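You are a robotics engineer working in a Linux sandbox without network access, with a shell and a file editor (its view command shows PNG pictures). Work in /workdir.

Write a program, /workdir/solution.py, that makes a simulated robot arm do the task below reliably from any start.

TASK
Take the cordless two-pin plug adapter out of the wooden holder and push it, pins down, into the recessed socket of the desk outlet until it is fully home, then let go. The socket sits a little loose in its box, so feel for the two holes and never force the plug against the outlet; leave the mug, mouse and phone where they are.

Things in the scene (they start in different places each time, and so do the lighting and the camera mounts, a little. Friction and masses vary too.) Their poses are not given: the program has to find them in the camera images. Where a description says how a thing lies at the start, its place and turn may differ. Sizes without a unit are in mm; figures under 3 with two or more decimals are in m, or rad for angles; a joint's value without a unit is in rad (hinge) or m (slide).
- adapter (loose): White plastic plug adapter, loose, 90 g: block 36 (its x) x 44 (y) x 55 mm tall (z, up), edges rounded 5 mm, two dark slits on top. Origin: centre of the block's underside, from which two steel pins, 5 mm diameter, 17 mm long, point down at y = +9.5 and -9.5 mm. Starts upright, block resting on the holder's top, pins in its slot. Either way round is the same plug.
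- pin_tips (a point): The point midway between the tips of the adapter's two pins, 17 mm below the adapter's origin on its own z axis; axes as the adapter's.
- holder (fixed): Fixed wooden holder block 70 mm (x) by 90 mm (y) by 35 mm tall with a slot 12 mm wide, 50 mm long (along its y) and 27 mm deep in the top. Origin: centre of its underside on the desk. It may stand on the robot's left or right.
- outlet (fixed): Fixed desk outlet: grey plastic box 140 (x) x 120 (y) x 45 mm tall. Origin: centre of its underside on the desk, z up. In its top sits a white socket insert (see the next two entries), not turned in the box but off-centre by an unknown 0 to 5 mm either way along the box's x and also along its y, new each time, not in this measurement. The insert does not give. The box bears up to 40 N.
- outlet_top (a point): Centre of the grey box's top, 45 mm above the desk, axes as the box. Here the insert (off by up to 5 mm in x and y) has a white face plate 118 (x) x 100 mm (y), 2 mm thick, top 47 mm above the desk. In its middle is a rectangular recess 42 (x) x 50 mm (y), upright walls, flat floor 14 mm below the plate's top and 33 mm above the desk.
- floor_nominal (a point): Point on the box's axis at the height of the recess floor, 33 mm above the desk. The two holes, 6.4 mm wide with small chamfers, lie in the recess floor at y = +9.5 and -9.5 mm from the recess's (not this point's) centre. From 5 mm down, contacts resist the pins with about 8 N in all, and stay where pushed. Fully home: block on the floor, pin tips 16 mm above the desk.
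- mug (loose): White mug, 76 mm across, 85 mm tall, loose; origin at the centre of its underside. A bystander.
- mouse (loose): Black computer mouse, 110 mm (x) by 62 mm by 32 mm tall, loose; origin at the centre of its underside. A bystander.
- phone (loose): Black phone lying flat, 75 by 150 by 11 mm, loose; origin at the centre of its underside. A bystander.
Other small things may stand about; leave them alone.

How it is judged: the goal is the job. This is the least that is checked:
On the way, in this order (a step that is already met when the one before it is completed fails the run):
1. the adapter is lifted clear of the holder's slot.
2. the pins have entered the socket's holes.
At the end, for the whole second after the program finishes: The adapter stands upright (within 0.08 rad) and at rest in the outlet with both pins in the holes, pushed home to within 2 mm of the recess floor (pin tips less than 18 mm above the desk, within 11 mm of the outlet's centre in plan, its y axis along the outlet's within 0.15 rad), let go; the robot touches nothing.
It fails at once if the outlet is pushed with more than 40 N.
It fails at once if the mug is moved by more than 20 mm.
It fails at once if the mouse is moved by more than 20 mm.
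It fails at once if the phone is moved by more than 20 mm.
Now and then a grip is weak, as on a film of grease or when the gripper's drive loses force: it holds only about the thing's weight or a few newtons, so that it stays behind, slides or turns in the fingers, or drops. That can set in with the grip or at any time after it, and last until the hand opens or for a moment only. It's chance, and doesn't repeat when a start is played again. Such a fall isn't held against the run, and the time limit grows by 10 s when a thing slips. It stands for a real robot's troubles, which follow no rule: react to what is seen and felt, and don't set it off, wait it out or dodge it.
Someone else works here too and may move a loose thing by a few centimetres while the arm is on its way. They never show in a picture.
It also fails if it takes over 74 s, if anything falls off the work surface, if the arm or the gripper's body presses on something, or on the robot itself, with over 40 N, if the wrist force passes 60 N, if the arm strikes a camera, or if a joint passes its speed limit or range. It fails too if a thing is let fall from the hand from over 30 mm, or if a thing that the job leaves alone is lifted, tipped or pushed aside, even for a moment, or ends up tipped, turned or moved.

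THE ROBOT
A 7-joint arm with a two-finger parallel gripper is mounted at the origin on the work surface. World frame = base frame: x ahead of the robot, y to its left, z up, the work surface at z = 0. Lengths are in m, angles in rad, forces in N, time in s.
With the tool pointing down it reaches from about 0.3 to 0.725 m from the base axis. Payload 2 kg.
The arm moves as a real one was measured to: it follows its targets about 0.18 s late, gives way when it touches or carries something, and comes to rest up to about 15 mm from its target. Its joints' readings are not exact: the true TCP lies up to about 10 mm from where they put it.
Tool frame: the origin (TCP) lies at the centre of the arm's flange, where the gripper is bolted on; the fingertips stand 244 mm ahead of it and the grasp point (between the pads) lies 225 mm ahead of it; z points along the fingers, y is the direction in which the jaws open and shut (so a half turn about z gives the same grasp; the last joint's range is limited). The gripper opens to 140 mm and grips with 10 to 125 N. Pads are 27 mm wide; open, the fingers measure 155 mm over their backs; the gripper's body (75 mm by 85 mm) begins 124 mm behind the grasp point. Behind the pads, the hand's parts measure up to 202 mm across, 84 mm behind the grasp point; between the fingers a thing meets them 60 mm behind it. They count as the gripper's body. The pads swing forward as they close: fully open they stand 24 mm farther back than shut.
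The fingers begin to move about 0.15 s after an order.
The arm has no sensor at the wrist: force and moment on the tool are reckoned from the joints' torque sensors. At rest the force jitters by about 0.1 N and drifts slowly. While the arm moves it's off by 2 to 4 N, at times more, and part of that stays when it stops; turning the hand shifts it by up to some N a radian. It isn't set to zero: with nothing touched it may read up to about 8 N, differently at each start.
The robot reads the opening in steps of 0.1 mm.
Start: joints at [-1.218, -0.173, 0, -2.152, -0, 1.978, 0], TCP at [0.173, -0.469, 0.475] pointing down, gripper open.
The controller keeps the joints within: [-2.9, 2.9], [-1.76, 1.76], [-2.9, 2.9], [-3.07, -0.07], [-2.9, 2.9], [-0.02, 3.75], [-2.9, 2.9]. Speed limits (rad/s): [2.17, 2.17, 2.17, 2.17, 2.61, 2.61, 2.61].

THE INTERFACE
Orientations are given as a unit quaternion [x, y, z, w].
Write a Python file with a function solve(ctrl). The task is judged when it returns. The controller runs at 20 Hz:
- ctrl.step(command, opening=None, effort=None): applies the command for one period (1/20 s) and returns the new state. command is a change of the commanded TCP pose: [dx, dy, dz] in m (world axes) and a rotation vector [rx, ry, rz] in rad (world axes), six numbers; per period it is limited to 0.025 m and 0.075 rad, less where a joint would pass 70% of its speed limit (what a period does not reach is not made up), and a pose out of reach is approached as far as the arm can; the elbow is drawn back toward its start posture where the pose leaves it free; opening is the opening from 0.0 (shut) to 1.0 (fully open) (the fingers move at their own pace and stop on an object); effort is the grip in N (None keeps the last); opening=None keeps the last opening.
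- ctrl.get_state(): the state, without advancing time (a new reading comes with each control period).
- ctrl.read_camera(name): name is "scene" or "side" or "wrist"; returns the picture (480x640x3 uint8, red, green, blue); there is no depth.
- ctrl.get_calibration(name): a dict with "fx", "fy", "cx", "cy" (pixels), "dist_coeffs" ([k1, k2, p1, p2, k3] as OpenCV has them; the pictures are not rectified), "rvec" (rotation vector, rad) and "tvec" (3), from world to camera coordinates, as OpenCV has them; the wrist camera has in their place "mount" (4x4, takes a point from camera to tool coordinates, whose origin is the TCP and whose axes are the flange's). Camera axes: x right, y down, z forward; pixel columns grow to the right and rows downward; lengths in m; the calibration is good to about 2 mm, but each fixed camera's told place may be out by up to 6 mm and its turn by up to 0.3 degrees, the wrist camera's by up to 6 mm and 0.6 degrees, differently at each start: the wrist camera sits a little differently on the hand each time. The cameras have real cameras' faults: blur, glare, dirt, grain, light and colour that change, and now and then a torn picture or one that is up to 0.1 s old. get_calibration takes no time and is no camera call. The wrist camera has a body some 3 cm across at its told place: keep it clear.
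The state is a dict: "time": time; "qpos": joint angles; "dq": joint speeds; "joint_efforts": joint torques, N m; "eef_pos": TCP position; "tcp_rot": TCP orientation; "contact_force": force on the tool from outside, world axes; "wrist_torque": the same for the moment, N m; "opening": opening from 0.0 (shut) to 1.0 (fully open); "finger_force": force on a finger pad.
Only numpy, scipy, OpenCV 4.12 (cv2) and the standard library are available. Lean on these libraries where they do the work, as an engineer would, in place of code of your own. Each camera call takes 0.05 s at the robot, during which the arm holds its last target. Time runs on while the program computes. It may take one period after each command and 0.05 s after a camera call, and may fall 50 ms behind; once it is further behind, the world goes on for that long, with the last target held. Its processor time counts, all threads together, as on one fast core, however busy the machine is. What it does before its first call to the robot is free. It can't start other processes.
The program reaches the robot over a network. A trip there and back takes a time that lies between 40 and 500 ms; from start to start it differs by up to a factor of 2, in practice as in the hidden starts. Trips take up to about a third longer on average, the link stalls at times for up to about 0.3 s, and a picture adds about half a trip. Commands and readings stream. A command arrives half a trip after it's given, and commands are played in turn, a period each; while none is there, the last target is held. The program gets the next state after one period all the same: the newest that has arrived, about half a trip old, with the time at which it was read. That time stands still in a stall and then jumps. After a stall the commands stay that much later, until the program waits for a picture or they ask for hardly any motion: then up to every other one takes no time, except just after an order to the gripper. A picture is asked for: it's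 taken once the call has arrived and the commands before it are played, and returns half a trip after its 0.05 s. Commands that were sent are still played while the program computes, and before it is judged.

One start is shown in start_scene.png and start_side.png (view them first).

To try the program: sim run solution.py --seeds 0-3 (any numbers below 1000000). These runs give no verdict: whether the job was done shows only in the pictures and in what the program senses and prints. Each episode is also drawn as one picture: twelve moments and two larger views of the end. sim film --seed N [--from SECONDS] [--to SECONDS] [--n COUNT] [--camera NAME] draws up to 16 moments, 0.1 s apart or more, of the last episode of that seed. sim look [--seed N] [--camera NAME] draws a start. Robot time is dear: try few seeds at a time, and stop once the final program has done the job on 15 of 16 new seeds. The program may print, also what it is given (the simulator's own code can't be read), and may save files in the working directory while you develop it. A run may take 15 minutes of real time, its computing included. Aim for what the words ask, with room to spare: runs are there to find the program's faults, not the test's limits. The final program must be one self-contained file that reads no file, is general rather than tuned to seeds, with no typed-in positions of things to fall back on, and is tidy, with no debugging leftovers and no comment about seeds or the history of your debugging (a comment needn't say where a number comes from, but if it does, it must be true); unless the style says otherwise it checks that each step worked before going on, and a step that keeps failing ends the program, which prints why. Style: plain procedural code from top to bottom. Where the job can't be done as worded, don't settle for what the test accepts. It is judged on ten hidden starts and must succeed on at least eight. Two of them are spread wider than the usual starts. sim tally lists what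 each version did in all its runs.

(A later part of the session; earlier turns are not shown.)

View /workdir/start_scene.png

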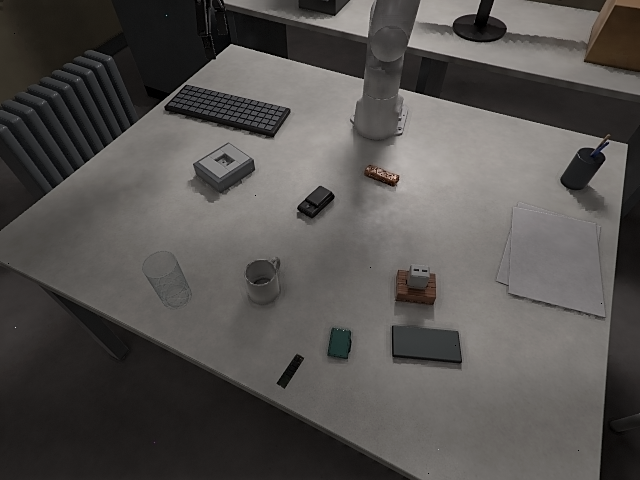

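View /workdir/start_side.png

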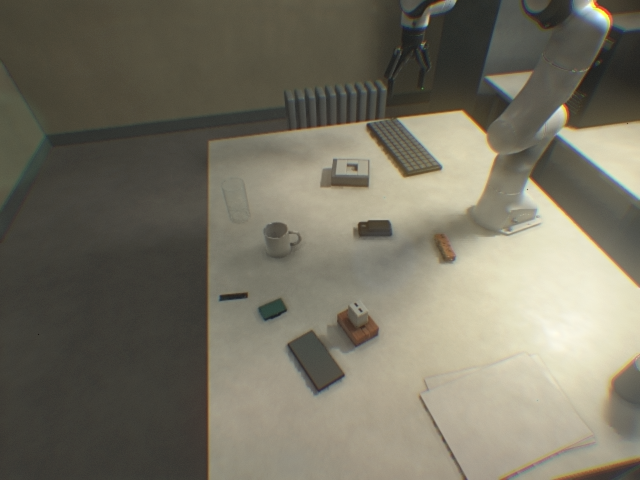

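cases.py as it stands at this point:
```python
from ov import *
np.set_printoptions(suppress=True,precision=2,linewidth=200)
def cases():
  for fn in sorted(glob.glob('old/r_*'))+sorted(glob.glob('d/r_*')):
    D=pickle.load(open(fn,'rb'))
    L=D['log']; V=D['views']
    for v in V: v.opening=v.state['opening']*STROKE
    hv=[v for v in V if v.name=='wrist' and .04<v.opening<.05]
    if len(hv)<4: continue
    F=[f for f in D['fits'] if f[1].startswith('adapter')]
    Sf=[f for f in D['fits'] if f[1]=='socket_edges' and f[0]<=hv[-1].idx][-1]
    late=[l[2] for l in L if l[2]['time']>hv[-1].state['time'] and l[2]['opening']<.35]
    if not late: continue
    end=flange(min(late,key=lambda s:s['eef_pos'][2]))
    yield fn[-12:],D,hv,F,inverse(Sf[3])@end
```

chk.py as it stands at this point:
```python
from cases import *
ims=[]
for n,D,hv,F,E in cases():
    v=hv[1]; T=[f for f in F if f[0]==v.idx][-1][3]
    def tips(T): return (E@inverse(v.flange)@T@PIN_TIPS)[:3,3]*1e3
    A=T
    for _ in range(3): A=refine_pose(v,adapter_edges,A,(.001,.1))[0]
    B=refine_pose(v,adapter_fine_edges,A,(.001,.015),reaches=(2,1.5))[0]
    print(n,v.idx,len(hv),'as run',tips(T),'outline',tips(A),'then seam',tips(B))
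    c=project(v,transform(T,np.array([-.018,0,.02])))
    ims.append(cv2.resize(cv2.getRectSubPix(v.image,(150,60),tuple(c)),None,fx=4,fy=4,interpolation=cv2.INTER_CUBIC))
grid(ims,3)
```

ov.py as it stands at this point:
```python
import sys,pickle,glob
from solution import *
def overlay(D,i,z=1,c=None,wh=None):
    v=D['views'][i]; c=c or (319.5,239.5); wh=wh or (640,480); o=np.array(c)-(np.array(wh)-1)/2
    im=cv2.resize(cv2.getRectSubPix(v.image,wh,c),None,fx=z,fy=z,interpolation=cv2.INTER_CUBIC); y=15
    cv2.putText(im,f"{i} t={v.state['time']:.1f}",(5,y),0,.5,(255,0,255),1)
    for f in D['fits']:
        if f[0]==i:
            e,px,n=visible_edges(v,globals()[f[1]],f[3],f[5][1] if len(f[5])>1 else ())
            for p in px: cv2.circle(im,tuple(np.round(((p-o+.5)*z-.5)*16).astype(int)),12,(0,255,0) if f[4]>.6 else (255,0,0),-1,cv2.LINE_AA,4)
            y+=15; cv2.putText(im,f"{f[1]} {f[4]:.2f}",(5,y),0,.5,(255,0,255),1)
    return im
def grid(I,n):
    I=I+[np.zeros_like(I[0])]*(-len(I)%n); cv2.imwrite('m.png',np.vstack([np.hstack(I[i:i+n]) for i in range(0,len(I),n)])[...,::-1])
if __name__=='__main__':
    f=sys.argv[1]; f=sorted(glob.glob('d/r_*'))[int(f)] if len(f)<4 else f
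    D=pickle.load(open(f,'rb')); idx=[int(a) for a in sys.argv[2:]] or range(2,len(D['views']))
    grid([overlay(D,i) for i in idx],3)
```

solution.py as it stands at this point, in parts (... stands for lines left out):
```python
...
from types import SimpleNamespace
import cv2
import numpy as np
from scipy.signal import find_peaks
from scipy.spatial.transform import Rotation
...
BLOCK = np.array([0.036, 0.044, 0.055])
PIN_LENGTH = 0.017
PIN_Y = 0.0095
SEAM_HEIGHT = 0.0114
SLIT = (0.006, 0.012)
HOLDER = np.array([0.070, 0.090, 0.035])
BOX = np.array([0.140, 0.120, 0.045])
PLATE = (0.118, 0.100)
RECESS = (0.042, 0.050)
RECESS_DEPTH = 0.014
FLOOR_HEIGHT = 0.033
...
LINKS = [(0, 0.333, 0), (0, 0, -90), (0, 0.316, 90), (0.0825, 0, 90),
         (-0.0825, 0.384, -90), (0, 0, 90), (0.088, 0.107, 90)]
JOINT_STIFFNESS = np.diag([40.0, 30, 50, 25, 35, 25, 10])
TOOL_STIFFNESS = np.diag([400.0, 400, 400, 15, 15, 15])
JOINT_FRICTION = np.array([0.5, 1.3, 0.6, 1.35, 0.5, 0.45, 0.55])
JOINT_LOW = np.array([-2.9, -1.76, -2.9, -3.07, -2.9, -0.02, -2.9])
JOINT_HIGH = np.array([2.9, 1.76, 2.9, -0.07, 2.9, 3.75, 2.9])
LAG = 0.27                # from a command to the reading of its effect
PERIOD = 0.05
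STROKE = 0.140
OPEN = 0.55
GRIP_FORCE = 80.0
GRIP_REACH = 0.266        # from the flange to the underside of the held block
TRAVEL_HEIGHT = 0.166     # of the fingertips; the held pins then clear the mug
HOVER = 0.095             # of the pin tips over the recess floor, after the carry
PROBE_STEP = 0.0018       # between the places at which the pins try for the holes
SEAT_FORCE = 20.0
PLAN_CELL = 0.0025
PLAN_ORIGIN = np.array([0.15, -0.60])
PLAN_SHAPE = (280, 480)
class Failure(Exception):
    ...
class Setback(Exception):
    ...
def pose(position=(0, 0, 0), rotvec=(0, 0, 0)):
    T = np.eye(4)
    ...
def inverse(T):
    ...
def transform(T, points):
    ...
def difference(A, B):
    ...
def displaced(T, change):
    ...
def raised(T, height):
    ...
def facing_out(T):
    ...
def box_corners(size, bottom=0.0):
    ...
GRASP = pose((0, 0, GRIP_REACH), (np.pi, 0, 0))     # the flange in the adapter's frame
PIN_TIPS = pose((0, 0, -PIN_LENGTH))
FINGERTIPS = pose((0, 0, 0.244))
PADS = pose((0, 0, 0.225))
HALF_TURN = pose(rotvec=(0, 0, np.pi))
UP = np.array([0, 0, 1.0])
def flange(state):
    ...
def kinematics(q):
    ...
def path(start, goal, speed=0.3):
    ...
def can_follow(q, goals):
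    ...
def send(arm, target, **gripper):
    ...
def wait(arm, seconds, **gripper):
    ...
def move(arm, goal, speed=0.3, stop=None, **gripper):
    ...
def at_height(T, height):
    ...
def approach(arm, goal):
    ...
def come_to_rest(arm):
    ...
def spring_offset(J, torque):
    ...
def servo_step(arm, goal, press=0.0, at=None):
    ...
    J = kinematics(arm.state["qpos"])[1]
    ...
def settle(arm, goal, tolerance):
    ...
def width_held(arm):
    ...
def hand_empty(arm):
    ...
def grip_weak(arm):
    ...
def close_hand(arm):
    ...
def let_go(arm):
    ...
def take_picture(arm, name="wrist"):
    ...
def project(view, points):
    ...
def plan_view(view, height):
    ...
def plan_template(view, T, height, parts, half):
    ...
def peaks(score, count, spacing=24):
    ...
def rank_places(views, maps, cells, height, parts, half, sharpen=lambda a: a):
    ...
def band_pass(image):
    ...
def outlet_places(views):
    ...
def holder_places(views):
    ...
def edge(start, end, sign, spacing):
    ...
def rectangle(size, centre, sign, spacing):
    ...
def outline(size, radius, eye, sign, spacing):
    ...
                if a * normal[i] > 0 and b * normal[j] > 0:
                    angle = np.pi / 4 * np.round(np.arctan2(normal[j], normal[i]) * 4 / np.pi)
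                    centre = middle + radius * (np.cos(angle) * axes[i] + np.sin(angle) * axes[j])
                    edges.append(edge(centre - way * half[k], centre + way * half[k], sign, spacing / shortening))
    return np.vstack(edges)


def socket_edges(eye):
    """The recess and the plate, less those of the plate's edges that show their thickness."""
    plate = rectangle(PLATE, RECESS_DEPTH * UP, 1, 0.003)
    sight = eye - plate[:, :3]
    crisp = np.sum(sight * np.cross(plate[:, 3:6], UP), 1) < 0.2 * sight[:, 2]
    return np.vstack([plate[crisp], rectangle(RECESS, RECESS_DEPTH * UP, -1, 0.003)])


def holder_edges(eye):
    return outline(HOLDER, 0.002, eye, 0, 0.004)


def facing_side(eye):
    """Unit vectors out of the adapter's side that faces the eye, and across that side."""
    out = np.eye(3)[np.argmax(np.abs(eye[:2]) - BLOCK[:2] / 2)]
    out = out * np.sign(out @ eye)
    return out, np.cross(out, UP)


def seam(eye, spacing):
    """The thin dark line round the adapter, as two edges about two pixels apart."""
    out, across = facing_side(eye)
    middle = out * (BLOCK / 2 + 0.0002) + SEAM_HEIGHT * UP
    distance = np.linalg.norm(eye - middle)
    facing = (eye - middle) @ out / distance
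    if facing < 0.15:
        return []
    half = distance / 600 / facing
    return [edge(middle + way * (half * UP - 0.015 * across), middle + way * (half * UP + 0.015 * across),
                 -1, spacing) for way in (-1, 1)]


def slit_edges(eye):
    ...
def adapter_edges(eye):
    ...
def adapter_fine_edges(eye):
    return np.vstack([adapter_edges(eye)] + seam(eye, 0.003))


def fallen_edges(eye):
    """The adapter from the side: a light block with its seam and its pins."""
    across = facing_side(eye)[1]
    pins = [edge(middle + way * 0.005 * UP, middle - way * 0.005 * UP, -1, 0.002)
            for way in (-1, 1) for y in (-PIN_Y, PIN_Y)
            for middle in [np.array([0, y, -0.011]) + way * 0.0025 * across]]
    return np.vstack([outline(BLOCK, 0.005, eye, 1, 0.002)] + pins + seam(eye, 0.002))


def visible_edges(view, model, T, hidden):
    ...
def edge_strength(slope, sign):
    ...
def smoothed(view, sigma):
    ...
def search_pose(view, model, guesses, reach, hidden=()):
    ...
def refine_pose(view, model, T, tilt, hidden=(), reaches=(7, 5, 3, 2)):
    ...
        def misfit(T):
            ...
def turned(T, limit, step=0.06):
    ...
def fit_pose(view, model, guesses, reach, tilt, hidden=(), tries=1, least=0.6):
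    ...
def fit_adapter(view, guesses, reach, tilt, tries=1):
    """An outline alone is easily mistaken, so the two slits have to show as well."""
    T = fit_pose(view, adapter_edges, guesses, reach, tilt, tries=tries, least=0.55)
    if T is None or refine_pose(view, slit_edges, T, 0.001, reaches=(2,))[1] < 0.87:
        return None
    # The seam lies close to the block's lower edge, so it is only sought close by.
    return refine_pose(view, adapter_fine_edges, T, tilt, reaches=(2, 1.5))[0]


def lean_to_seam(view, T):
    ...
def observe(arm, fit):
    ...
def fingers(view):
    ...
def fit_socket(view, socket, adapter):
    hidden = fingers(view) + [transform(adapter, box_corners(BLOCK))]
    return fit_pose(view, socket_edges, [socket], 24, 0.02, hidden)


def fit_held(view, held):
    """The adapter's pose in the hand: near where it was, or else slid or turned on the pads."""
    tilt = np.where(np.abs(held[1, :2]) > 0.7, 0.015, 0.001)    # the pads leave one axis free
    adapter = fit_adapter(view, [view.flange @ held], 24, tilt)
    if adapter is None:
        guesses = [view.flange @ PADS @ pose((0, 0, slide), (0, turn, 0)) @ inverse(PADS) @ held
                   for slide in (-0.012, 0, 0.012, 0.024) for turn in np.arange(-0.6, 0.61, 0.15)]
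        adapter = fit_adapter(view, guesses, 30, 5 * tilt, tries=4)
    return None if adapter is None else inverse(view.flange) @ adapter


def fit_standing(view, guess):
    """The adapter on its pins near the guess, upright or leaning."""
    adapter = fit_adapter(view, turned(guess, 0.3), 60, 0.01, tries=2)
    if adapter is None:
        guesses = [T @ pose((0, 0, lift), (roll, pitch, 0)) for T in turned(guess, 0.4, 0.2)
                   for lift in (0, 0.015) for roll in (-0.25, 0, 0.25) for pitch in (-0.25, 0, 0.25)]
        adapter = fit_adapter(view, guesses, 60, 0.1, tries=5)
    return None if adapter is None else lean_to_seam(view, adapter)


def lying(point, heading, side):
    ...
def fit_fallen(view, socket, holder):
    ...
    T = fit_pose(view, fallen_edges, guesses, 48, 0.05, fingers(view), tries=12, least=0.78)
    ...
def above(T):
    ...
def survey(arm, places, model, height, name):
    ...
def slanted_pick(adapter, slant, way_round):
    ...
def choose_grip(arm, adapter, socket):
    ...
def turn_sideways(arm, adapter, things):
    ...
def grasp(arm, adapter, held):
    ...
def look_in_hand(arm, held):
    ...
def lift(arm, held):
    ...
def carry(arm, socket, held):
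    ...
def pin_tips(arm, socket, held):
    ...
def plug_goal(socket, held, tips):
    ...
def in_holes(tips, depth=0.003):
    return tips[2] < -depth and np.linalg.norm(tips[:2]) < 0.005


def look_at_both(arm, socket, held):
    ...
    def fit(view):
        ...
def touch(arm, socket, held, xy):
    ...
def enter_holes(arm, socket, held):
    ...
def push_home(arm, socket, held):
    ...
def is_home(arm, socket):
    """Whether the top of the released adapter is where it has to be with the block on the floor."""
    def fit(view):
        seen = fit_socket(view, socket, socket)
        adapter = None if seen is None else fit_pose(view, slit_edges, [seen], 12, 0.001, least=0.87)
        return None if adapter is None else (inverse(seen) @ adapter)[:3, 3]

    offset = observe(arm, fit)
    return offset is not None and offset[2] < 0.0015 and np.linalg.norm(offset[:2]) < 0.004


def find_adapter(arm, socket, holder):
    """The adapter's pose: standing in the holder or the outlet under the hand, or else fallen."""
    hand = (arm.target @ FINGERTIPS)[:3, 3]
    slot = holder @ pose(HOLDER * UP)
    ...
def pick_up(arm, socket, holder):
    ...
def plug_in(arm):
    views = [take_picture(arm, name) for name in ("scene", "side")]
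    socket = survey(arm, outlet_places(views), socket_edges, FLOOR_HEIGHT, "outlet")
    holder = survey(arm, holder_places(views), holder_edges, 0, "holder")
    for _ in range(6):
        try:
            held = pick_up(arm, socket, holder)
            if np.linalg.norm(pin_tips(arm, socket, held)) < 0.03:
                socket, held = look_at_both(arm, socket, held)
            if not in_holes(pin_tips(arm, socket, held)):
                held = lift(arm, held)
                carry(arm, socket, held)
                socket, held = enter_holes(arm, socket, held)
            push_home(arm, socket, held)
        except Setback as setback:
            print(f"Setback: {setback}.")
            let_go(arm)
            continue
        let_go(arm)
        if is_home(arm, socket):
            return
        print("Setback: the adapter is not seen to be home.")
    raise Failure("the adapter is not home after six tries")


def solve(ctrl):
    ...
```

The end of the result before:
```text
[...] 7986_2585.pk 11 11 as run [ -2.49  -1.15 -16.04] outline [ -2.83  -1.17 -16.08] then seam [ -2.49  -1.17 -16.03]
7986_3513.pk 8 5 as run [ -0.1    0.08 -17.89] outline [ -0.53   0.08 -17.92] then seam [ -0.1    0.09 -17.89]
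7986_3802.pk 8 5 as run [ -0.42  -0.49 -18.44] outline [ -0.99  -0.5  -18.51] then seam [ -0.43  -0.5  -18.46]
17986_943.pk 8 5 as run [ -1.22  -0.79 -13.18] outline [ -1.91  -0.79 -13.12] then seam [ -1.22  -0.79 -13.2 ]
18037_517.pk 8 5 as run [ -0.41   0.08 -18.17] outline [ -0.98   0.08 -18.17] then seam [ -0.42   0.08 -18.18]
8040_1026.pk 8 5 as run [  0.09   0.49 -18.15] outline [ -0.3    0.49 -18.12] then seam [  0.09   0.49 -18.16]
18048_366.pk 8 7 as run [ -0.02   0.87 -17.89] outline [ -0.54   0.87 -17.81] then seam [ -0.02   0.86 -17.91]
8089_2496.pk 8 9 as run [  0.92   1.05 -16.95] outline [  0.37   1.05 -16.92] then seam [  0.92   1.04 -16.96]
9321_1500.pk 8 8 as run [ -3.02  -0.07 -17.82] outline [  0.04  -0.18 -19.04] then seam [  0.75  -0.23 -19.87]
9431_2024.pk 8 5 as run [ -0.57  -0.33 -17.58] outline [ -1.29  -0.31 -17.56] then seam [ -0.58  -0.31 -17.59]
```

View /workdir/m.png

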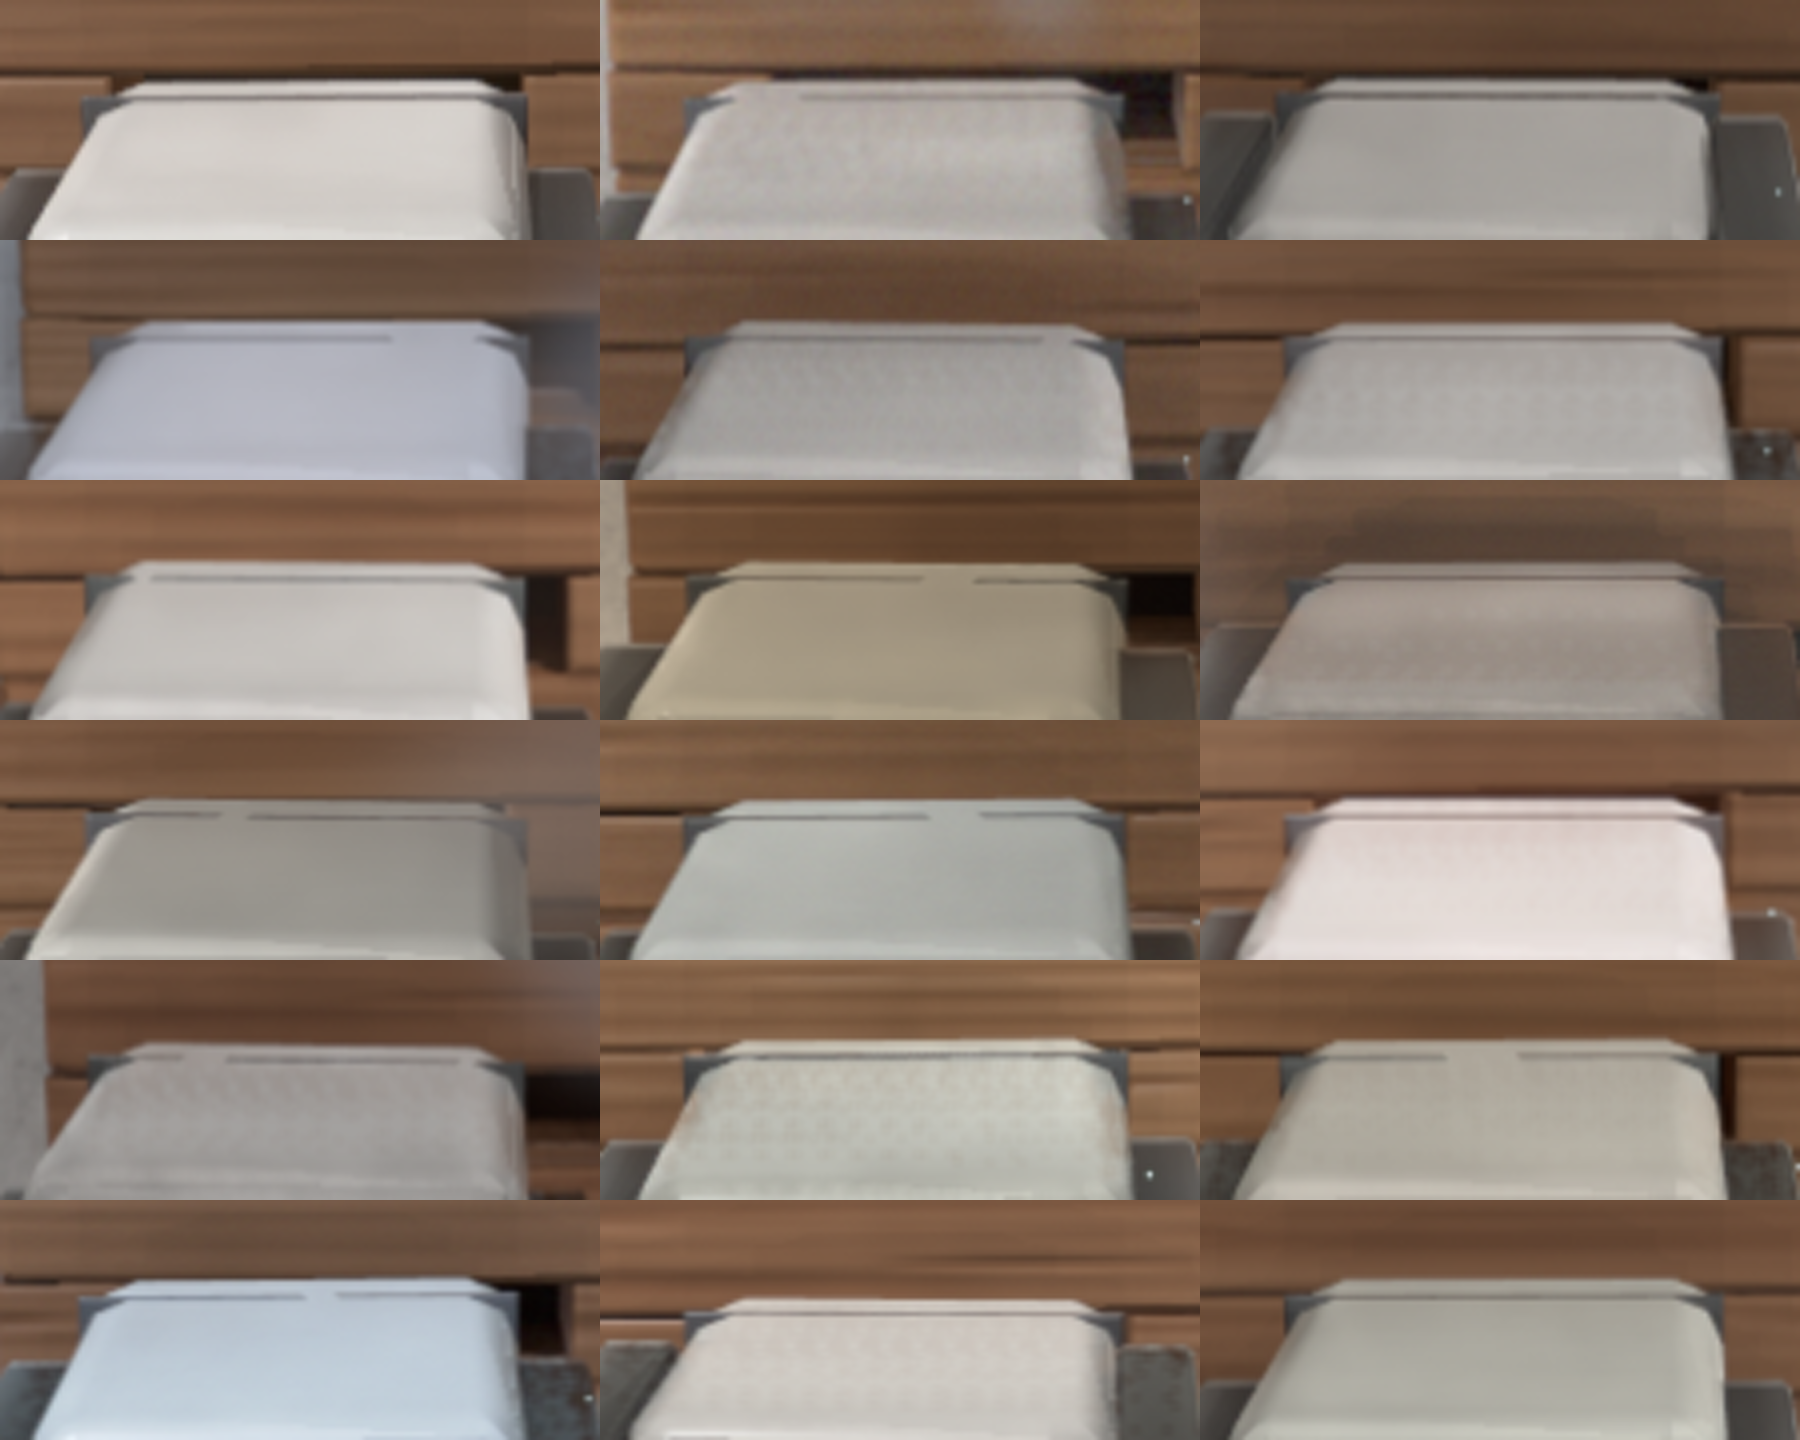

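```bash
cd /workdir && cp solution.py sol_v17.py && python3 - <<'E'
s=open('solution.py').read()
def rep(a,b):
    global s
    assert s.count(a)==1,a
    s=s.replace(a,b)
rep('''def seam(eye, spacing):
''','''def seam_edges(eye):
''')
rep('''    if facing < 0.15:
        return []
    half = distance / 600 / facing
    return [edge(middle + way * (half * UP - 0.015 * across), middle + way * (half * UP + 0.015 * across),
                 -1, spacing) for way in (-1, 1)]
''','''    if facing < 0.15:
        return np.zeros((0, 7))
    half = distance / 600 / facing
    return np.vstack([edge(middle + way * (half * UP - 0.015 * across),
                           middle + way * (half * UP + 0.015 * across), -1, 0.002) for way in (-1, 1)])
''')
rep("np.vstack([adapter_edges(eye)] + seam(eye, 0.003))","np.vstack([adapter_edges(eye), seam_edges(eye)])")
rep("np.vstack([outline(BLOCK, 0.005, eye, 1, 0.002)] + pins + seam(eye, 0.002))","np.vstack([outline(BLOCK, 0.005, eye, 1, 0.002), *pins, seam_edges(eye)])")
rep('''    # The seam lies close to the block's lower edge, so it is only sought close by.
    return refine_pose(view, adapter_fine_edges, T, tilt, reaches=(2, 1.5))[0]
''','''    # The seam does not always show, and the block's lower edge can pass for one of its two edges.
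    fine = refine_pose(view, adapter_fine_edges, T, tilt, reaches=(2, 1.5))[0]
    return fine if refine_pose(view, seam_edges, fine, 0.001, reaches=(1,))[1] > 0.65 else T
''')
rep("0.015, 0.001)    # the pads","0.04, 0.001)    # the pads")
rep("30, 5 * tilt, tries=4)","30, 2 * tilt + 0.003, tries=4)")
rep('''    return None if adapter is None else lean_to_seam(view, adapter)
''','''    if adapter is None or np.linalg.norm(transform(inverse(guess) @ adapter, BLOCK * UP)[:2]) < 0.005:
        return adapter
    return lean_to_seam(view, adapter)
''')
rep("np.linalg.norm(tips[:2]) < 0.005","np.linalg.norm(tips[:2]) < 0.008")
open('solution.py','w').write(s)
E
cat > chk.py <<'E'
from cases import *
import solution as s
sh=[]
_r=s.refine_pose
def r(v,m,*a,**k):
    o=_r(v,m,*a,**k)
    if m is s.seam_edges: sh.append(round(float(o[1]),2))
    return o
s.refine_pose=r
def pitch(T): return round(float(np.degrees(T[0,2]*T[0,0]+T[1,2]*T[1,0]-0)) if 0 else float(np.degrees(-np.arcsin(T[2,0]))),1)
for n,D,hv,F,E in cases():
    sh.clear(); V=D['views']
    H=[f for f in D['fits'] if f[1]=='holder_edges'][-1][3]; A=facing_out(H)@pose(HOLDER*UP); ps=[]
    for i,re in ((4,60),(5,72),(6,72)):
        A=fit_adapter(V[i],turned(A,.3 if i==4 else .12),re,.01,tries=2); ps.append(pitch(A))
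    held=inverse(GRASP); o=[]
    for v in hv[:2]:
        held=fit_held(v,held); o.append((E@held@PIN_TIPS)[:3,3]*1e3)
    for v in hv[2:]:
        h=fit_held(v,held); o.append(round(float((E@h@PIN_TIPS)[0,3]*1e3),1) if h is not None else None)
    v=V[-1]; S=[f for f in D['fits'] if f[1]=='socket_edges'][-1][3]
    seen=fit_socket(v,S,S); a=fit_pose(v,slit_edges,[seen],12,.001,least=.87)
    print(n,ps,*o,sh[:5],'home',None if a is None else (inverse(seen)@a)[:3,3]*1e3)
E
python3 chk.py
```

```text
216100.06.pk [-1.5, -1.8, -1.6] [  0.01  -0.71 -17.57] [  0.09  -0.71 -17.65] 0.1 0.1 0.1 -0.9 [0.7, 1.0, 1.0, 1.0, 1.0] home [ 0.37  0.16 -1.13]
216179.46.pk [-0.9, -1.2, -1.6] [ -0.13   0.52 -16.68] [ -0.04   0.51 -16.68] -0.0 -0.0 -0.0 -0.8 [0.37, 0.53, 0.87, 1.0, 0.87] home [-0.49  0.48  0.77]
216179.60.pk [0.1, -0.4, -0.6] [  0.14  -0.23 -17.08] [  0.15  -0.23 -17.14] 0.2 0.1 0.1 -0.1 [0.5, 0.87, 1.0, 1.0, 1.0] home [ 1.34 -0.5  -1.53]
519.52251.pk [-0.7, -1.3, -2.2] [ -0.81   0.01 -17.34] [ -0.27   0.02 -17.24] 2.7 -0.8 -0.8 [0.5, 0.43, 1.0, 0.6, 0.8] home [ 0.37 -0.38 -0.71]
519.52325.pk [0.3, 0.0, -0.3] [ -0.48   0.3  -17.47] [ -0.44   0.27 -17.55] -0.4 -0.4 -0.4 [0.5, 0.73, 0.93, 1.0, 1.0] home [-0.23 -0.22 -0.24]
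519.52687.pk [-0.2, -0.2, -0.8] [ -0.37  -0.16 -16.99] [ -0.36  -0.17 -17.08] -0.3 -0.3 -0.4 [0.33, 0.5, 0.83, 1.0, 1.0] home [ 0.67 -0.15 -1.68]
566.48264.pk [-0.3, -0.4, -1.1] [ -0.11  -0.46 -17.81] [ -0.11  -0.45 -17.74] -0.1 2.6 -0.1 [0.43, 0.43, 0.93, 1.0, 1.0] home [ 0.28 -0.48 -1.04]
570.98608.pk [-0.6, -1.0, -1.4] [ -0.12   0.09 -18.1 ] [ -0.09   0.09 -18.1 ] 0.0 -0.1 -0.1 [0.33, 0.5, 0.7, 0.87, 0.87] home [ 0.37  0.11 -1.41]
7986_2585.pk [0.4, 0.1, -1.6] [ -0.6   -1.18 -16.12] [ -2.48  -1.15 -15.93] -2.5 -3.6 -3.6 -3.7 -1.6 -1.6 -2.9 -2.0 -2.0 [0.77, 0.53, 0.83, 1.0, 1.0] home [0.09 0.5  0.01]
7986_3513.pk [-0.4, -0.8, -1.4] [ -0.13   0.08 -17.78] [ -0.09   0.09 -17.79] -0.1 -0.2 -0.1 [0.43, 0.1, 0.77, 0.93, 0.97] home [ 0.59  0.13 -1.47]
7986_3802.pk [-0.1, -0.5, -0.9] [ -0.42  -0.47 -18.24] [ -0.37  -0.48 -18.34] -0.3 -0.3 -0.3 [0.47, 0.8, 0.77, 0.87, 0.87] home [ 0.77 -0.48 -1.65]
17986_943.pk [0.1, -0.1, -0.3] [ -1.21  -0.77 -13.04] [ -1.21  -0.78 -13.08] -1.2 0.0 -6.9 [0.5, 0.8, 1.0, 1.0, 1.0] home [-0.17  0.02 -0.36]
18037_517.pk [-0.3, -0.9, -1.4] [ -0.44   0.09 -18.03] [ -0.4    0.09 -18.09] -0.3 -0.4 -0.5 [0.5, 0.17, 1.0, 0.87, 0.9] home [ 0.82  0.54 -1.29]
8040_1026.pk [-0.8, -1.3, -1.3] [  0.03   0.51 -17.94] [  0.09   0.5  -18.1 ] 0.1 0.1 -0.0 [0.77, 0.93, 1.0, 1.0, 1.0] home [ 0.55 -0.23 -0.95]
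18048_366.pk [-0.2, -0.3, -0.7] [ -0.05   0.89 -17.78] [  0.     0.88 -17.84] 0.2 0.0 0.1 0.1 -0.0 [0.5, 0.5, 1.0, 0.77, 0.8] home [ 1.07  0.2  -1.43]
8089_2496.pk [-0.1, -0.5, -0.6] [  0.89   1.06 -16.81] [  0.94   1.05 -16.9 ] 1.1 1.0 1.0 1.0 1.0 1.0 1.0 [0.47, 1.0, 1.0, 0.93, 0.93] home [ 1.85  0.13 -1.61]
9321_1500.pk [-0.5, -0.8, -1.3] [  0.64  -0.17 -19.11] [  0.7   -0.18 -19.35] 0.6 0.6 0.6 0.7 0.6 0.5 [0.5, 0.43, 1.0, 1.0, 1.0] home [ 0.95 -0.2  -0.37]
9431_2024.pk [-0.3, -0.9, -1.1] [ -0.62  -0.32 -17.46] [ -0.57  -0.31 -17.47] -0.6 -0.6 -0.6 [0.6, 0.77, 1.0, 1.0, 1.0] home [ 0.32 -0.45 -1.57]
```

```bash
cd /workdir && python3 - <<'E'
s=open('solution.py').read()
def rep(a,b):
    global s
    assert s.count(a)==1,a
    s=s.replace(a,b)
rep("0.04, 0.001)    # the pads","0.015, 0.001)    # the pads")
rep("30, 2 * tilt + 0.003, tries=4)","30, 5 * tilt, tries=4)")
rep('''    offset = observe(arm, fit)
    return offset is not None and offset[2] < 0.0015 and np.linalg.norm(offset[:2]) < 0.004
''','''    for rise in (0, 0.012):      # one view gives the height only to a millimetre or two
        if rise:
            move(arm, raised(arm.target, rise))
            come_to_rest(arm)
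        offset = observe(arm, fit)
        if offset is not None and offset[2] < 0.002 and np.linalg.norm(offset[:2]) < 0.004:
            return True
    return False
''')
open('solution.py','w').write(s)
E
python3 chk.py | cut -c1-130
```

```text
216100.06.pk [-1.5, -1.8, -1.6] [  0.01  -0.71 -17.61] [  0.1   -0.72 -17.71] 0.1 0.1 0.1 -0.9 [0.7, 1.0, 1.0, 1.0, 1.0] home [ 0.
216179.46.pk [-0.9, -1.2, -1.6] [ -0.13   0.51 -16.72] [ -0.04   0.5  -16.75] -0.0 -0.0 -0.0 -0.8 [0.37, 0.53, 0.87, 1.0, 0.87] ho
216179.60.pk [0.1, -0.4, -0.6] [  0.14  -0.23 -17.14] [  0.16  -0.24 -17.21] 0.2 0.2 0.2 -0.1 [0.5, 0.87, 1.0, 1.0, 1.0] home [ 1.
519.52251.pk [-0.7, -1.3, -2.2] [ -0.82   0.01 -17.35] [ -0.27   0.01 -17.35] -0.1 -0.7 -0.8 [0.5, 0.43, 1.0, 0.6, 0.8] home [ 0.3
519.52325.pk [0.3, 0.0, -0.3] [ -0.48   0.29 -17.54] [ -0.44   0.27 -17.61] -0.4 -0.4 -0.4 [0.5, 0.73, 0.93, 1.0, 1.0] home [-0.23
519.52687.pk [-0.2, -0.2, -0.8] [ -0.36  -0.17 -17.09] [ -0.35  -0.18 -17.16] -0.3 -0.3 -0.4 [0.33, 0.5, 0.83, 1.0, 1.0] home [ 0.
566.48264.pk [-0.3, -0.4, -1.1] [ -0.11  -0.47 -17.87] [ -0.11  -0.46 -17.81] -0.1 1.9 -0.1 [0.43, 0.43, 0.93, 1.0, 1.0] home [ 0.
570.98608.pk [-0.6, -1.0, -1.4] [ -0.12   0.08 -18.17] [ -0.08   0.08 -18.15] 0.0 -0.1 -0.1 [0.33, 0.5, 0.7, 0.87, 0.87] home [ 0.
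7986_2585.pk [0.4, 0.1, -1.6] [ -0.6   -1.19 -16.21] [ -2.49  -1.15 -15.95] -2.5 -3.6 -3.6 -3.7 -1.6 -1.6 -1.6 -1.4 -1.5 [0.77, 0.
7986_3513.pk [-0.4, -0.8, -1.4] [ -0.13   0.07 -17.86] [ -0.08   0.08 -17.87] -0.1 -0.2 -0.1 [0.43, 0.1, 0.77, 0.93, 0.97] home [ 
7986_3802.pk [-0.1, -0.5, -0.9] [ -0.42  -0.48 -18.34] [ -0.37  -0.49 -18.43] -0.3 -0.3 -0.3 [0.47, 0.8, 0.77, 0.87, 0.87] home [ 
17986_943.pk [0.1, -0.1, -0.3] [ -1.21  -0.78 -13.14] [ -1.21  -0.79 -13.16] -1.2 0.0 -0.1 [0.5, 0.8, 1.0, 1.0, 1.0] home [-0.17  
18037_517.pk [-0.3, -0.9, -1.4] [ -0.44   0.08 -18.13] [ -0.4    0.08 -18.16] -0.3 -0.4 -0.5 [0.5, 0.17, 1.0, 0.87, 0.9] home [ 0.
8040_1026.pk [-0.8, -1.3, -1.3] [  0.04   0.5  -18.01] [  0.09   0.49 -18.15] 0.1 0.1 -0.0 [0.77, 0.93, 1.0, 1.0, 1.0] home [ 0.55
18048_366.pk [-0.2, -0.3, -0.7] [ -0.05   0.88 -17.84] [  0.     0.87 -17.9 ] 0.2 0.1 0.1 0.1 -0.0 [0.5, 0.5, 1.0, 0.77, 0.8] home
8089_2496.pk [-0.1, -0.5, -0.6] [  0.89   1.05 -16.89] [  0.94   1.05 -16.96] 1.1 1.0 1.1 1.1 1.0 1.0 1.0 [0.47, 1.0, 1.0, 0.93, 0
9321_1500.pk [-0.5, -0.8, -1.3] [ -1.13  -0.16 -18.87] [  0.79  -0.23 -20.04] 0.6 0.7 0.7 0.7 0.6 0.5 [0.5, 0.43, 1.0, 0.5, 1.0] h
9431_2024.pk [-0.3, -0.9, -1.1] [ -0.61  -0.33 -17.55] [ -0.57  -0.32 -17.57] -0.6 -0.6 -0.6 [0.6, 0.77, 1.0, 1.0, 1.0] home [ 0.3
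```

```bash
cd /workdir && python3 - <<'E'
s=open('solution.py').read()
def rep(a,b):
    global s
    assert s.count(a)==1,a
    s=s.replace(a,b)
rep('''    return fine if refine_pose(view, seam_edges, fine, 0.001, reaches=(1,))[1] > 0.65 else T
''','''    if refine_pose(view, seam_edges, fine, 0.001, reaches=(1,))[1] > 0.65:
        T = fine
    return refine_pose(view, slit_edges, T, 0.001, reaches=(2,))[0]      # the slits tell the distance best
''')
open('solution.py','w').write(s)
E
python3 chk.py | cut -c1-110
```

```text
216100.06.pk [-1.5, -1.8, -1.6] [ -0.05  -0.7  -17.46] [  0.    -0.7  -17.48] 0.0 -0.0 -0.0 -1.0 [0.7, 1.0, 1.
216179.46.pk [-0.9, -1.2, -1.6] [ -0.15   0.52 -16.66] [ -0.07   0.51 -16.65] -0.0 -0.0 -0.1 -0.7 [0.37, 0.53,
216179.60.pk [0.1, -0.4, -0.6] [  0.15  -0.23 -17.15] [  0.11  -0.23 -17.08] 0.1 0.1 0.1 -0.2 [0.5, 0.87, 1.0,
519.52251.pk [-0.7, -1.3, -2.2] [ -0.89   0.03 -17.16] [ -0.32   0.03 -17.19] -0.1 -0.8 -0.8 [0.5, 0.43, 1.0, 
519.52325.pk [0.3, 0.0, -0.3] [ -0.54   0.31 -17.36] [ -0.51   0.28 -17.45] -0.3 -0.4 -0.4 [0.5, 0.73, 0.93, 1
519.52687.pk [-0.2, -0.2, -0.8] [ -0.34  -0.17 -17.12] [ -0.35  -0.17 -17.15] -0.3 -0.3 -0.3 [0.33, 0.5, 0.83,
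566.48264.pk [-0.3, -0.4, -1.1] [ -0.18  -0.45 -17.69] [ -0.18  -0.44 -17.62] -0.1 1.8 -0.1 [0.43, 0.43, 0.93,
570.98608.pk [-0.6, -1.0, -1.4] [ -0.23   0.11 -17.9 ] [ -0.19   0.11 -17.89] -0.3 -0.2 -0.2 [0.33, 0.5, 0.7, 
7986_2585.pk [0.4, 0.1, -1.6] [ -0.76  -1.16 -15.83] [ -2.55  -1.13 -15.79] -2.5 -3.5 -3.6 -3.6 -1.5 -1.5 -1.6
7986_3513.pk [-0.4, -0.8, -1.4] [ -0.13   0.07 -17.85] [ -0.08   0.08 -17.88] -0.3 -0.2 -0.1 [0.43, 0.1, 0.8, 
7986_3802.pk [-0.1, -0.5, -0.9] [ -0.46  -0.46 -18.19] [ -0.44  -0.46 -18.22] -0.3 -0.4 -0.4 [0.47, 0.8, 0.77,
17986_943.pk [0.1, -0.1, -0.3] [ -1.23  -0.77 -13.08] [ -1.26  -0.78 -13.02] -1.3 -0.0 -0.1 [0.5, 0.8, 1.0, 1.
18037_517.pk [-0.3, -0.9, -1.4] [ -0.54   0.1  -17.84] [ -0.5    0.11 -17.88] -0.4 -0.5 -0.6 [0.5, 0.17, 1.0, 
8040_1026.pk [-0.8, -1.3, -1.3] [ -0.08   0.53 -17.72] [ -0.04   0.52 -17.82] 0.1 0.0 -0.1 [0.77, 0.93, 1.0, 1
18048_366.pk [-0.2, -0.3, -0.7] [ -0.12   0.91 -17.65] [ -0.09   0.9  -17.66] 0.2 0.0 0.1 0.1 -0.1 [0.5, 0.5, 
8089_2496.pk [-0.1, -0.5, -0.6] [  0.9    1.05 -16.91] [  0.91   1.05 -16.9 ] 0.9 0.9 0.9 0.9 0.9 0.9 0.8 [0.4
9321_1500.pk [-0.5, -0.8, -1.3] [ -1.47  -0.1  -18.09] [  0.02  -0.11 -18.22] 0.3 0.4 0.4 0.4 0.3 0.3 [0.5, 0.
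9431_2024.pk [-0.3, -0.9, -1.1] [ -0.62  -0.32 -17.51] [ -0.58  -0.32 -17.53] -0.6 -0.6 -0.6 [0.6, 0.77, 1.0,
```

```bash
cd /workdir && python3 -m pyflakes solution.py; awk 'length>120' solution.py; sim run solution.py --seeds 300-307 | grep -v drawn
```

```text
seed 300: ran (30.01 s, 1.59 s of it while the program computed)
  peaks (forces smoothed over 0.04 s; joint_speed as a share of its limit): {'wrist_N': 21.98, 'joint_speed': 0.28}
  printed:
    The adapter is home.
seed 301: ran (30.4 s, 1.58 s of it while the program computed)
  peaks (forces smoothed over 0.04 s; joint_speed as a share of its limit): {'wrist_N': 19.51, 'joint_speed': 0.46}
  printed:
    The adapter is home.
seed 302: ran (33.88 s, 2.09 s of it while the program computed)
  peaks (forces smoothed over 0.04 s; joint_speed as a share of its limit): {'wrist_N': 14.48, 'joint_speed': 0.28}
  printed:
    The adapter is home.
seed 303: ran (31.7 s, 1.52 s of it while the program computed)
  peaks (forces smoothed over 0.04 s; joint_speed as a share of its limit): {'wrist_N': 21.97, 'joint_speed': 0.26}
  printed:
    The adapter is home.
seed 304: ran (33.67 s, 2.22 s of it while the program computed)
  peaks (forces smoothed over 0.04 s; joint_speed as a share of its limit): {'wrist_N': 23.07, 'joint_speed': 0.3}
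  printed:
    The adapter is home.
seed 305: ran (36.18 s, 2.22 s of it while the program computed)
  peaks (forces smoothed over 0.04 s; joint_speed as a share of its limit): {'wrist_N': 21.14, 'joint_speed': 0.28}
  printed:
    The adapter is home.
seed 306: ran (33.67 s, 1.93 s of it while the program computed)
  peaks (forces smoothed over 0.04 s; joint_speed as a share of its limit): {'wrist_N': 23.52, 'joint_speed': 0.4}
  printed:
    The adapter is home.
seed 307: ran (32.74 s, 1.96 s of it while the program computed)
  peaks (forces smoothed over 0.04 s; joint_speed as a share of its limit): {'wrist_N': 19.51, 'joint_speed': 0.24}
  printed:
    The adapter is home.
8 run
```

```bash
cd /workdir && sim run solution.py --seeds 308-315 | grep -v drawn; sim tally | tail -4; python3 - <<'E'
import cv2,glob,numpy as np,os
I=[]
for s in range(300,316):
    f=max(glob.glob(f'pics/film_*_{s}.png'),key=os.path.getmtime); im=cv2.imread(f)[675:,:600]
    im=im[60:400,80:420].copy(); cv2.putText(im,str(s),(5,20),0,.7,(255,0,255),2); I.append(im)
cv2.imwrite('m.png',np.vstack([np.hstack(I[i:i+4]) for i in range(0,16,4)]))
E
```

View /workdir/m.png

```text
seed 308: ran (31.33 s, 1.92 s of it while the program computed)
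  peaks (forces smoothed over 0.04 s; joint_speed as a share of its limit): {'wrist_N': 20.43, 'joint_speed': 0.24}
  printed:
    The adapter is home.
seed 309: ran (29.62 s, 2.67 s of it while the program computed)
  peaks (forces smoothed over 0.04 s; joint_speed as a share of its limit): {'wrist_N': 21.49, 'joint_speed': 0.28}
  printed:
    The adapter is home.
seed 310: ran (29.66 s, 1.99 s of it while the program computed)
  peaks (forces smoothed over 0.04 s; joint_speed as a share of its limit): {'wrist_N': 20.47, 'joint_speed': 0.23}
  printed:
    The adapter is home.
seed 311: ran (28.88 s, 2.41 s of it while the program computed)
  peaks (forces smoothed over 0.04 s; joint_speed as a share of its limit): {'wrist_N': 20.52, 'joint_speed': 0.21}
  printed:
    The adapter is home.
seed 312: ran (30.73 s, 2.01 s of it while the program computed)
  peaks (forces smoothed over 0.04 s; joint_speed as a share of its limit): {'wrist_N': 23.08, 'joint_speed': 0.35}
  printed:
    The adapter is home.
seed 313: ran (30.14 s, 2.09 s of it while the program computed)
  peaks (forces smoothed over 0.04 s; joint_speed as a share of its limit): {'wrist_N': 19.98, 'joint_speed': 0.32}
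  printed:
    The adapter is home.
seed 314: ran (47.3 s, 2.23 s of it while the program computed)
  peaks (forces smoothed over 0.04 s; joint_speed as a share of its limit): {'wrist_N': 21.17, 'joint_speed': 0.26}
  printed:
    Setback: the grip is weak.
    The adapter is home.
seed 315: ran (28.52 s, 1.67 s of it while the program computed)
  peaks (forces smoothed over 0.04 s; joint_speed as a share of its limit): {'wrist_N': 20.39, 'joint_speed': 0.27}
  printed:
    The adapter is home.
8 run
version 16, dev.py: 3 runs, on seeds 30-32; peak wrist force 22 N, highest fall 67 mm, largest shift of a thing to be left alone 0 mm
version 17, solution.py: 10 runs, on seeds 200-209; peak wrist force 22 N, highest fall 0 mm, largest shift of a thing to be left alone 0 mm
version 18, dev.py: 2 runs, on seeds 205,209; peak wrist force 22 N, highest fall 0 mm, largest shift of a thing to be left alone 0 mm
version 19, solution.py as it stands: 16 runs, on seeds 300-315; peak wrist force 24 N, highest fall 0 mm, largest shift of a thing to be left alone 0 mm
```

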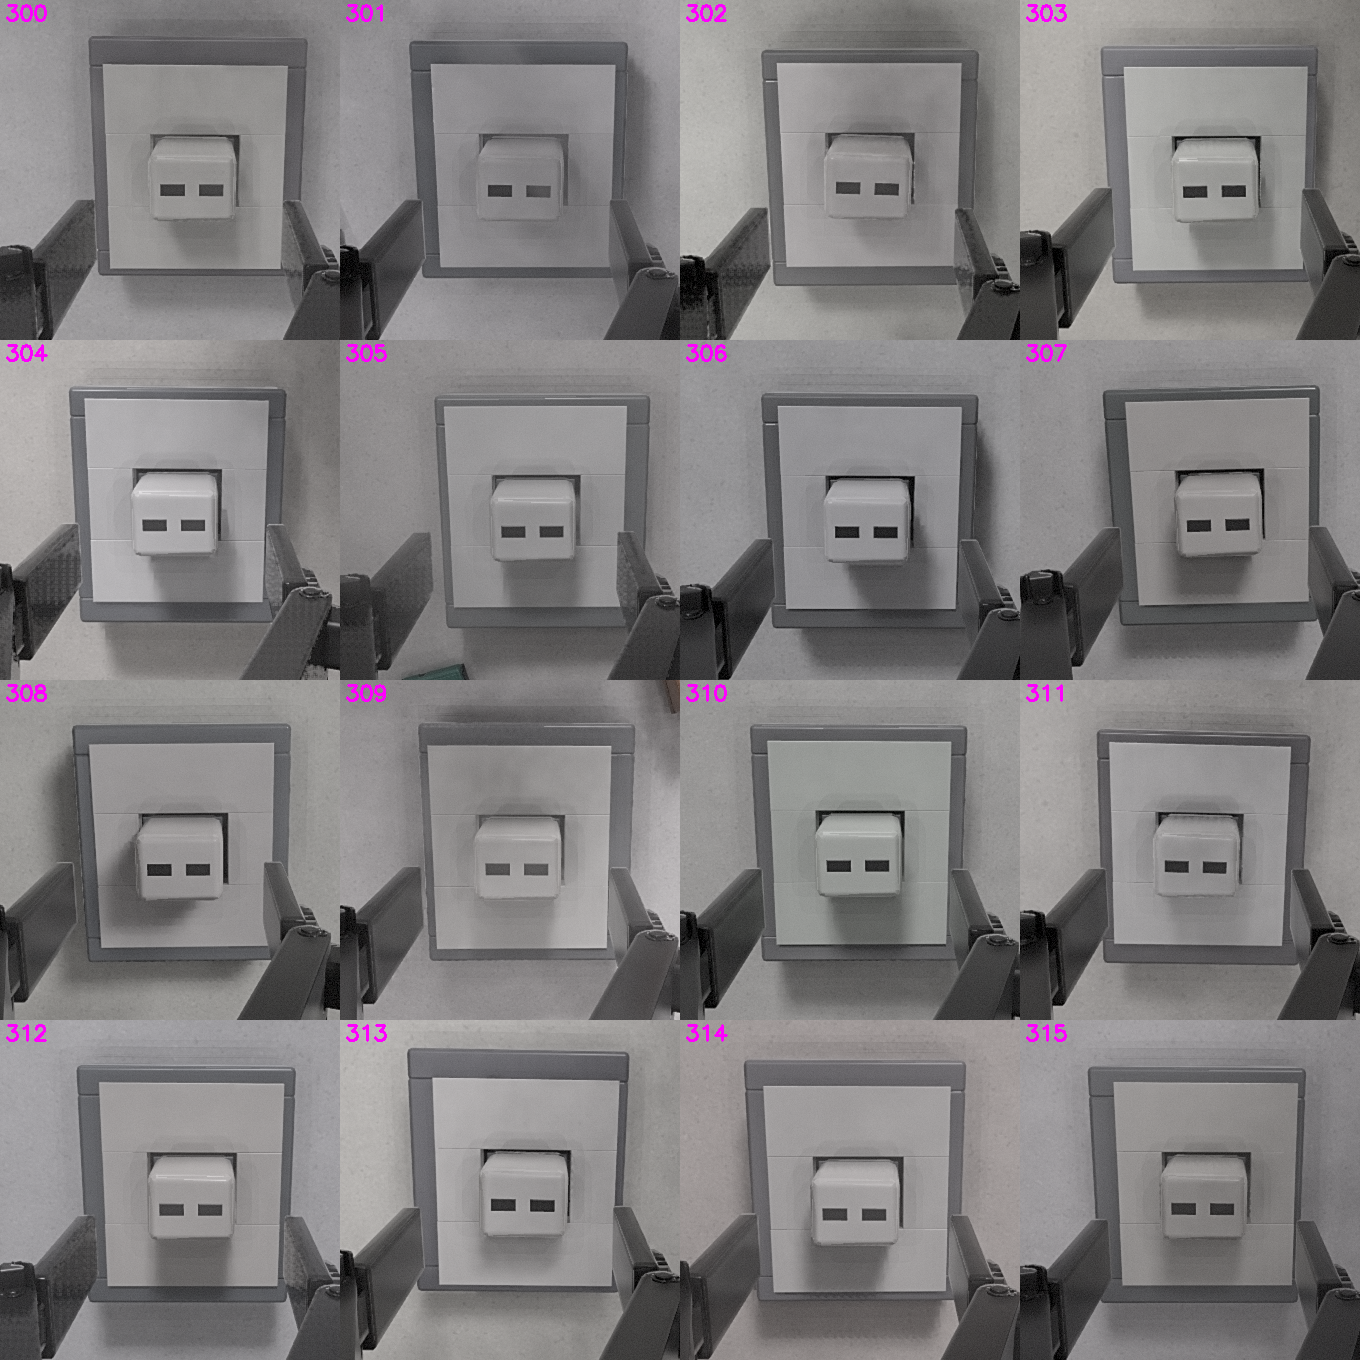

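```bash
cd /workdir && cat > chk.py <<'E'
from ov import *
import os
np.set_printoptions(suppress=True,precision=1)
D=pickle.load(open('d/r_1799219321_1500.pk','rb')); v=D['views'][15]; S=[f for f in D['fits'] if f[1]=='socket_edges'][-1][3]
for s in range(300,316):
    f=max(glob.glob(f'pics/film_*_{s}.png'),key=os.path.getmtime)
    v.image=cv2.resize(cv2.imread(f)[675:,:600,::-1].copy(),(640,480),interpolation=cv2.INTER_CUBIC)
    g=[raised(T,h) for T in turned(S,.06) for h in(-.008,0,.008)]
    a=fit_pose(v,socket_edges,g,45,.03,fingers(v)+[transform(S,box_corners(BLOCK))],tries=3,least=.4)
    a=fit_socket(v,a,a); b=fit_pose(v,slit_edges,[a],12,.001)
    print(s,difference(inverse(a)@b,np.eye(4))[[0,1,2,5]]*1e3)
E
python3 chk.py; grep -n "seed\|debug" solution.py; sed -n 575,592p solution.py
```

```text
300 [ 0.3 -0.2 -0.7  3.9]
301 [  0.5   0.1   0.3 -12.8]
302 [  0.2   0.4   0.6 -34.7]
303 [ 0.3  0.3 -0.1 15.6]
304 [ 1.2  0.7 -0.9  6.6]
305 [ 1.3 -0.1 -1.5  7.3]
306 [ 1.1 -0.1 -1.8  0.9]
307 [ 1.1  0.7 -1.6  6. ]
308 [ 0.5 -0.2 -0.2 -4.3]
309 [ 0.2  0.4 -0.8 -7.5]
310 [ 1.4  1.1 -2.6  8. ]
311 [ 0.5  0.5 -1.2 -5.6]
312 [ 1.   1.1 -0.7 -2.1]
313 [ 0.4  1.  -1.  -7.5]
314 [  1.2   0.3  -0.8 -10.8]
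315 [ 1.   0.2 -0.5 -6.2]
    T, share = max(fits, key=lambda f: f[1], default=(None, 0))
    return T if share > least else None


def fit_adapter(view, guesses, reach, tilt, tries=1):
    """An outline alone is easily mistaken, so the two slits have to show as well."""
    T = fit_pose(view, adapter_edges, guesses, reach, tilt, tries=tries, least=0.55)
    if T is None or refine_pose(view, slit_edges, T, 0.001, reaches=(2,))[1] < 0.87:
        return None
    # The seam does not always show, and the block's lower edge can pass for one of its two edges.
    fine = refine_pose(view, adapter_fine_edges, T, tilt, reaches=(2, 1.5))[0]
    if refine_pose(view, seam_edges, fine, 0.001, reaches=(1,))[1] > 0.65:
        T = fine
    return refine_pose(view, slit_edges, T, 0.001, reaches=(2,))[0]      # the slits tell the distance best


def lean_to_seam(view, T):
    """Correct a fit that has the slits right but not the lean.
```

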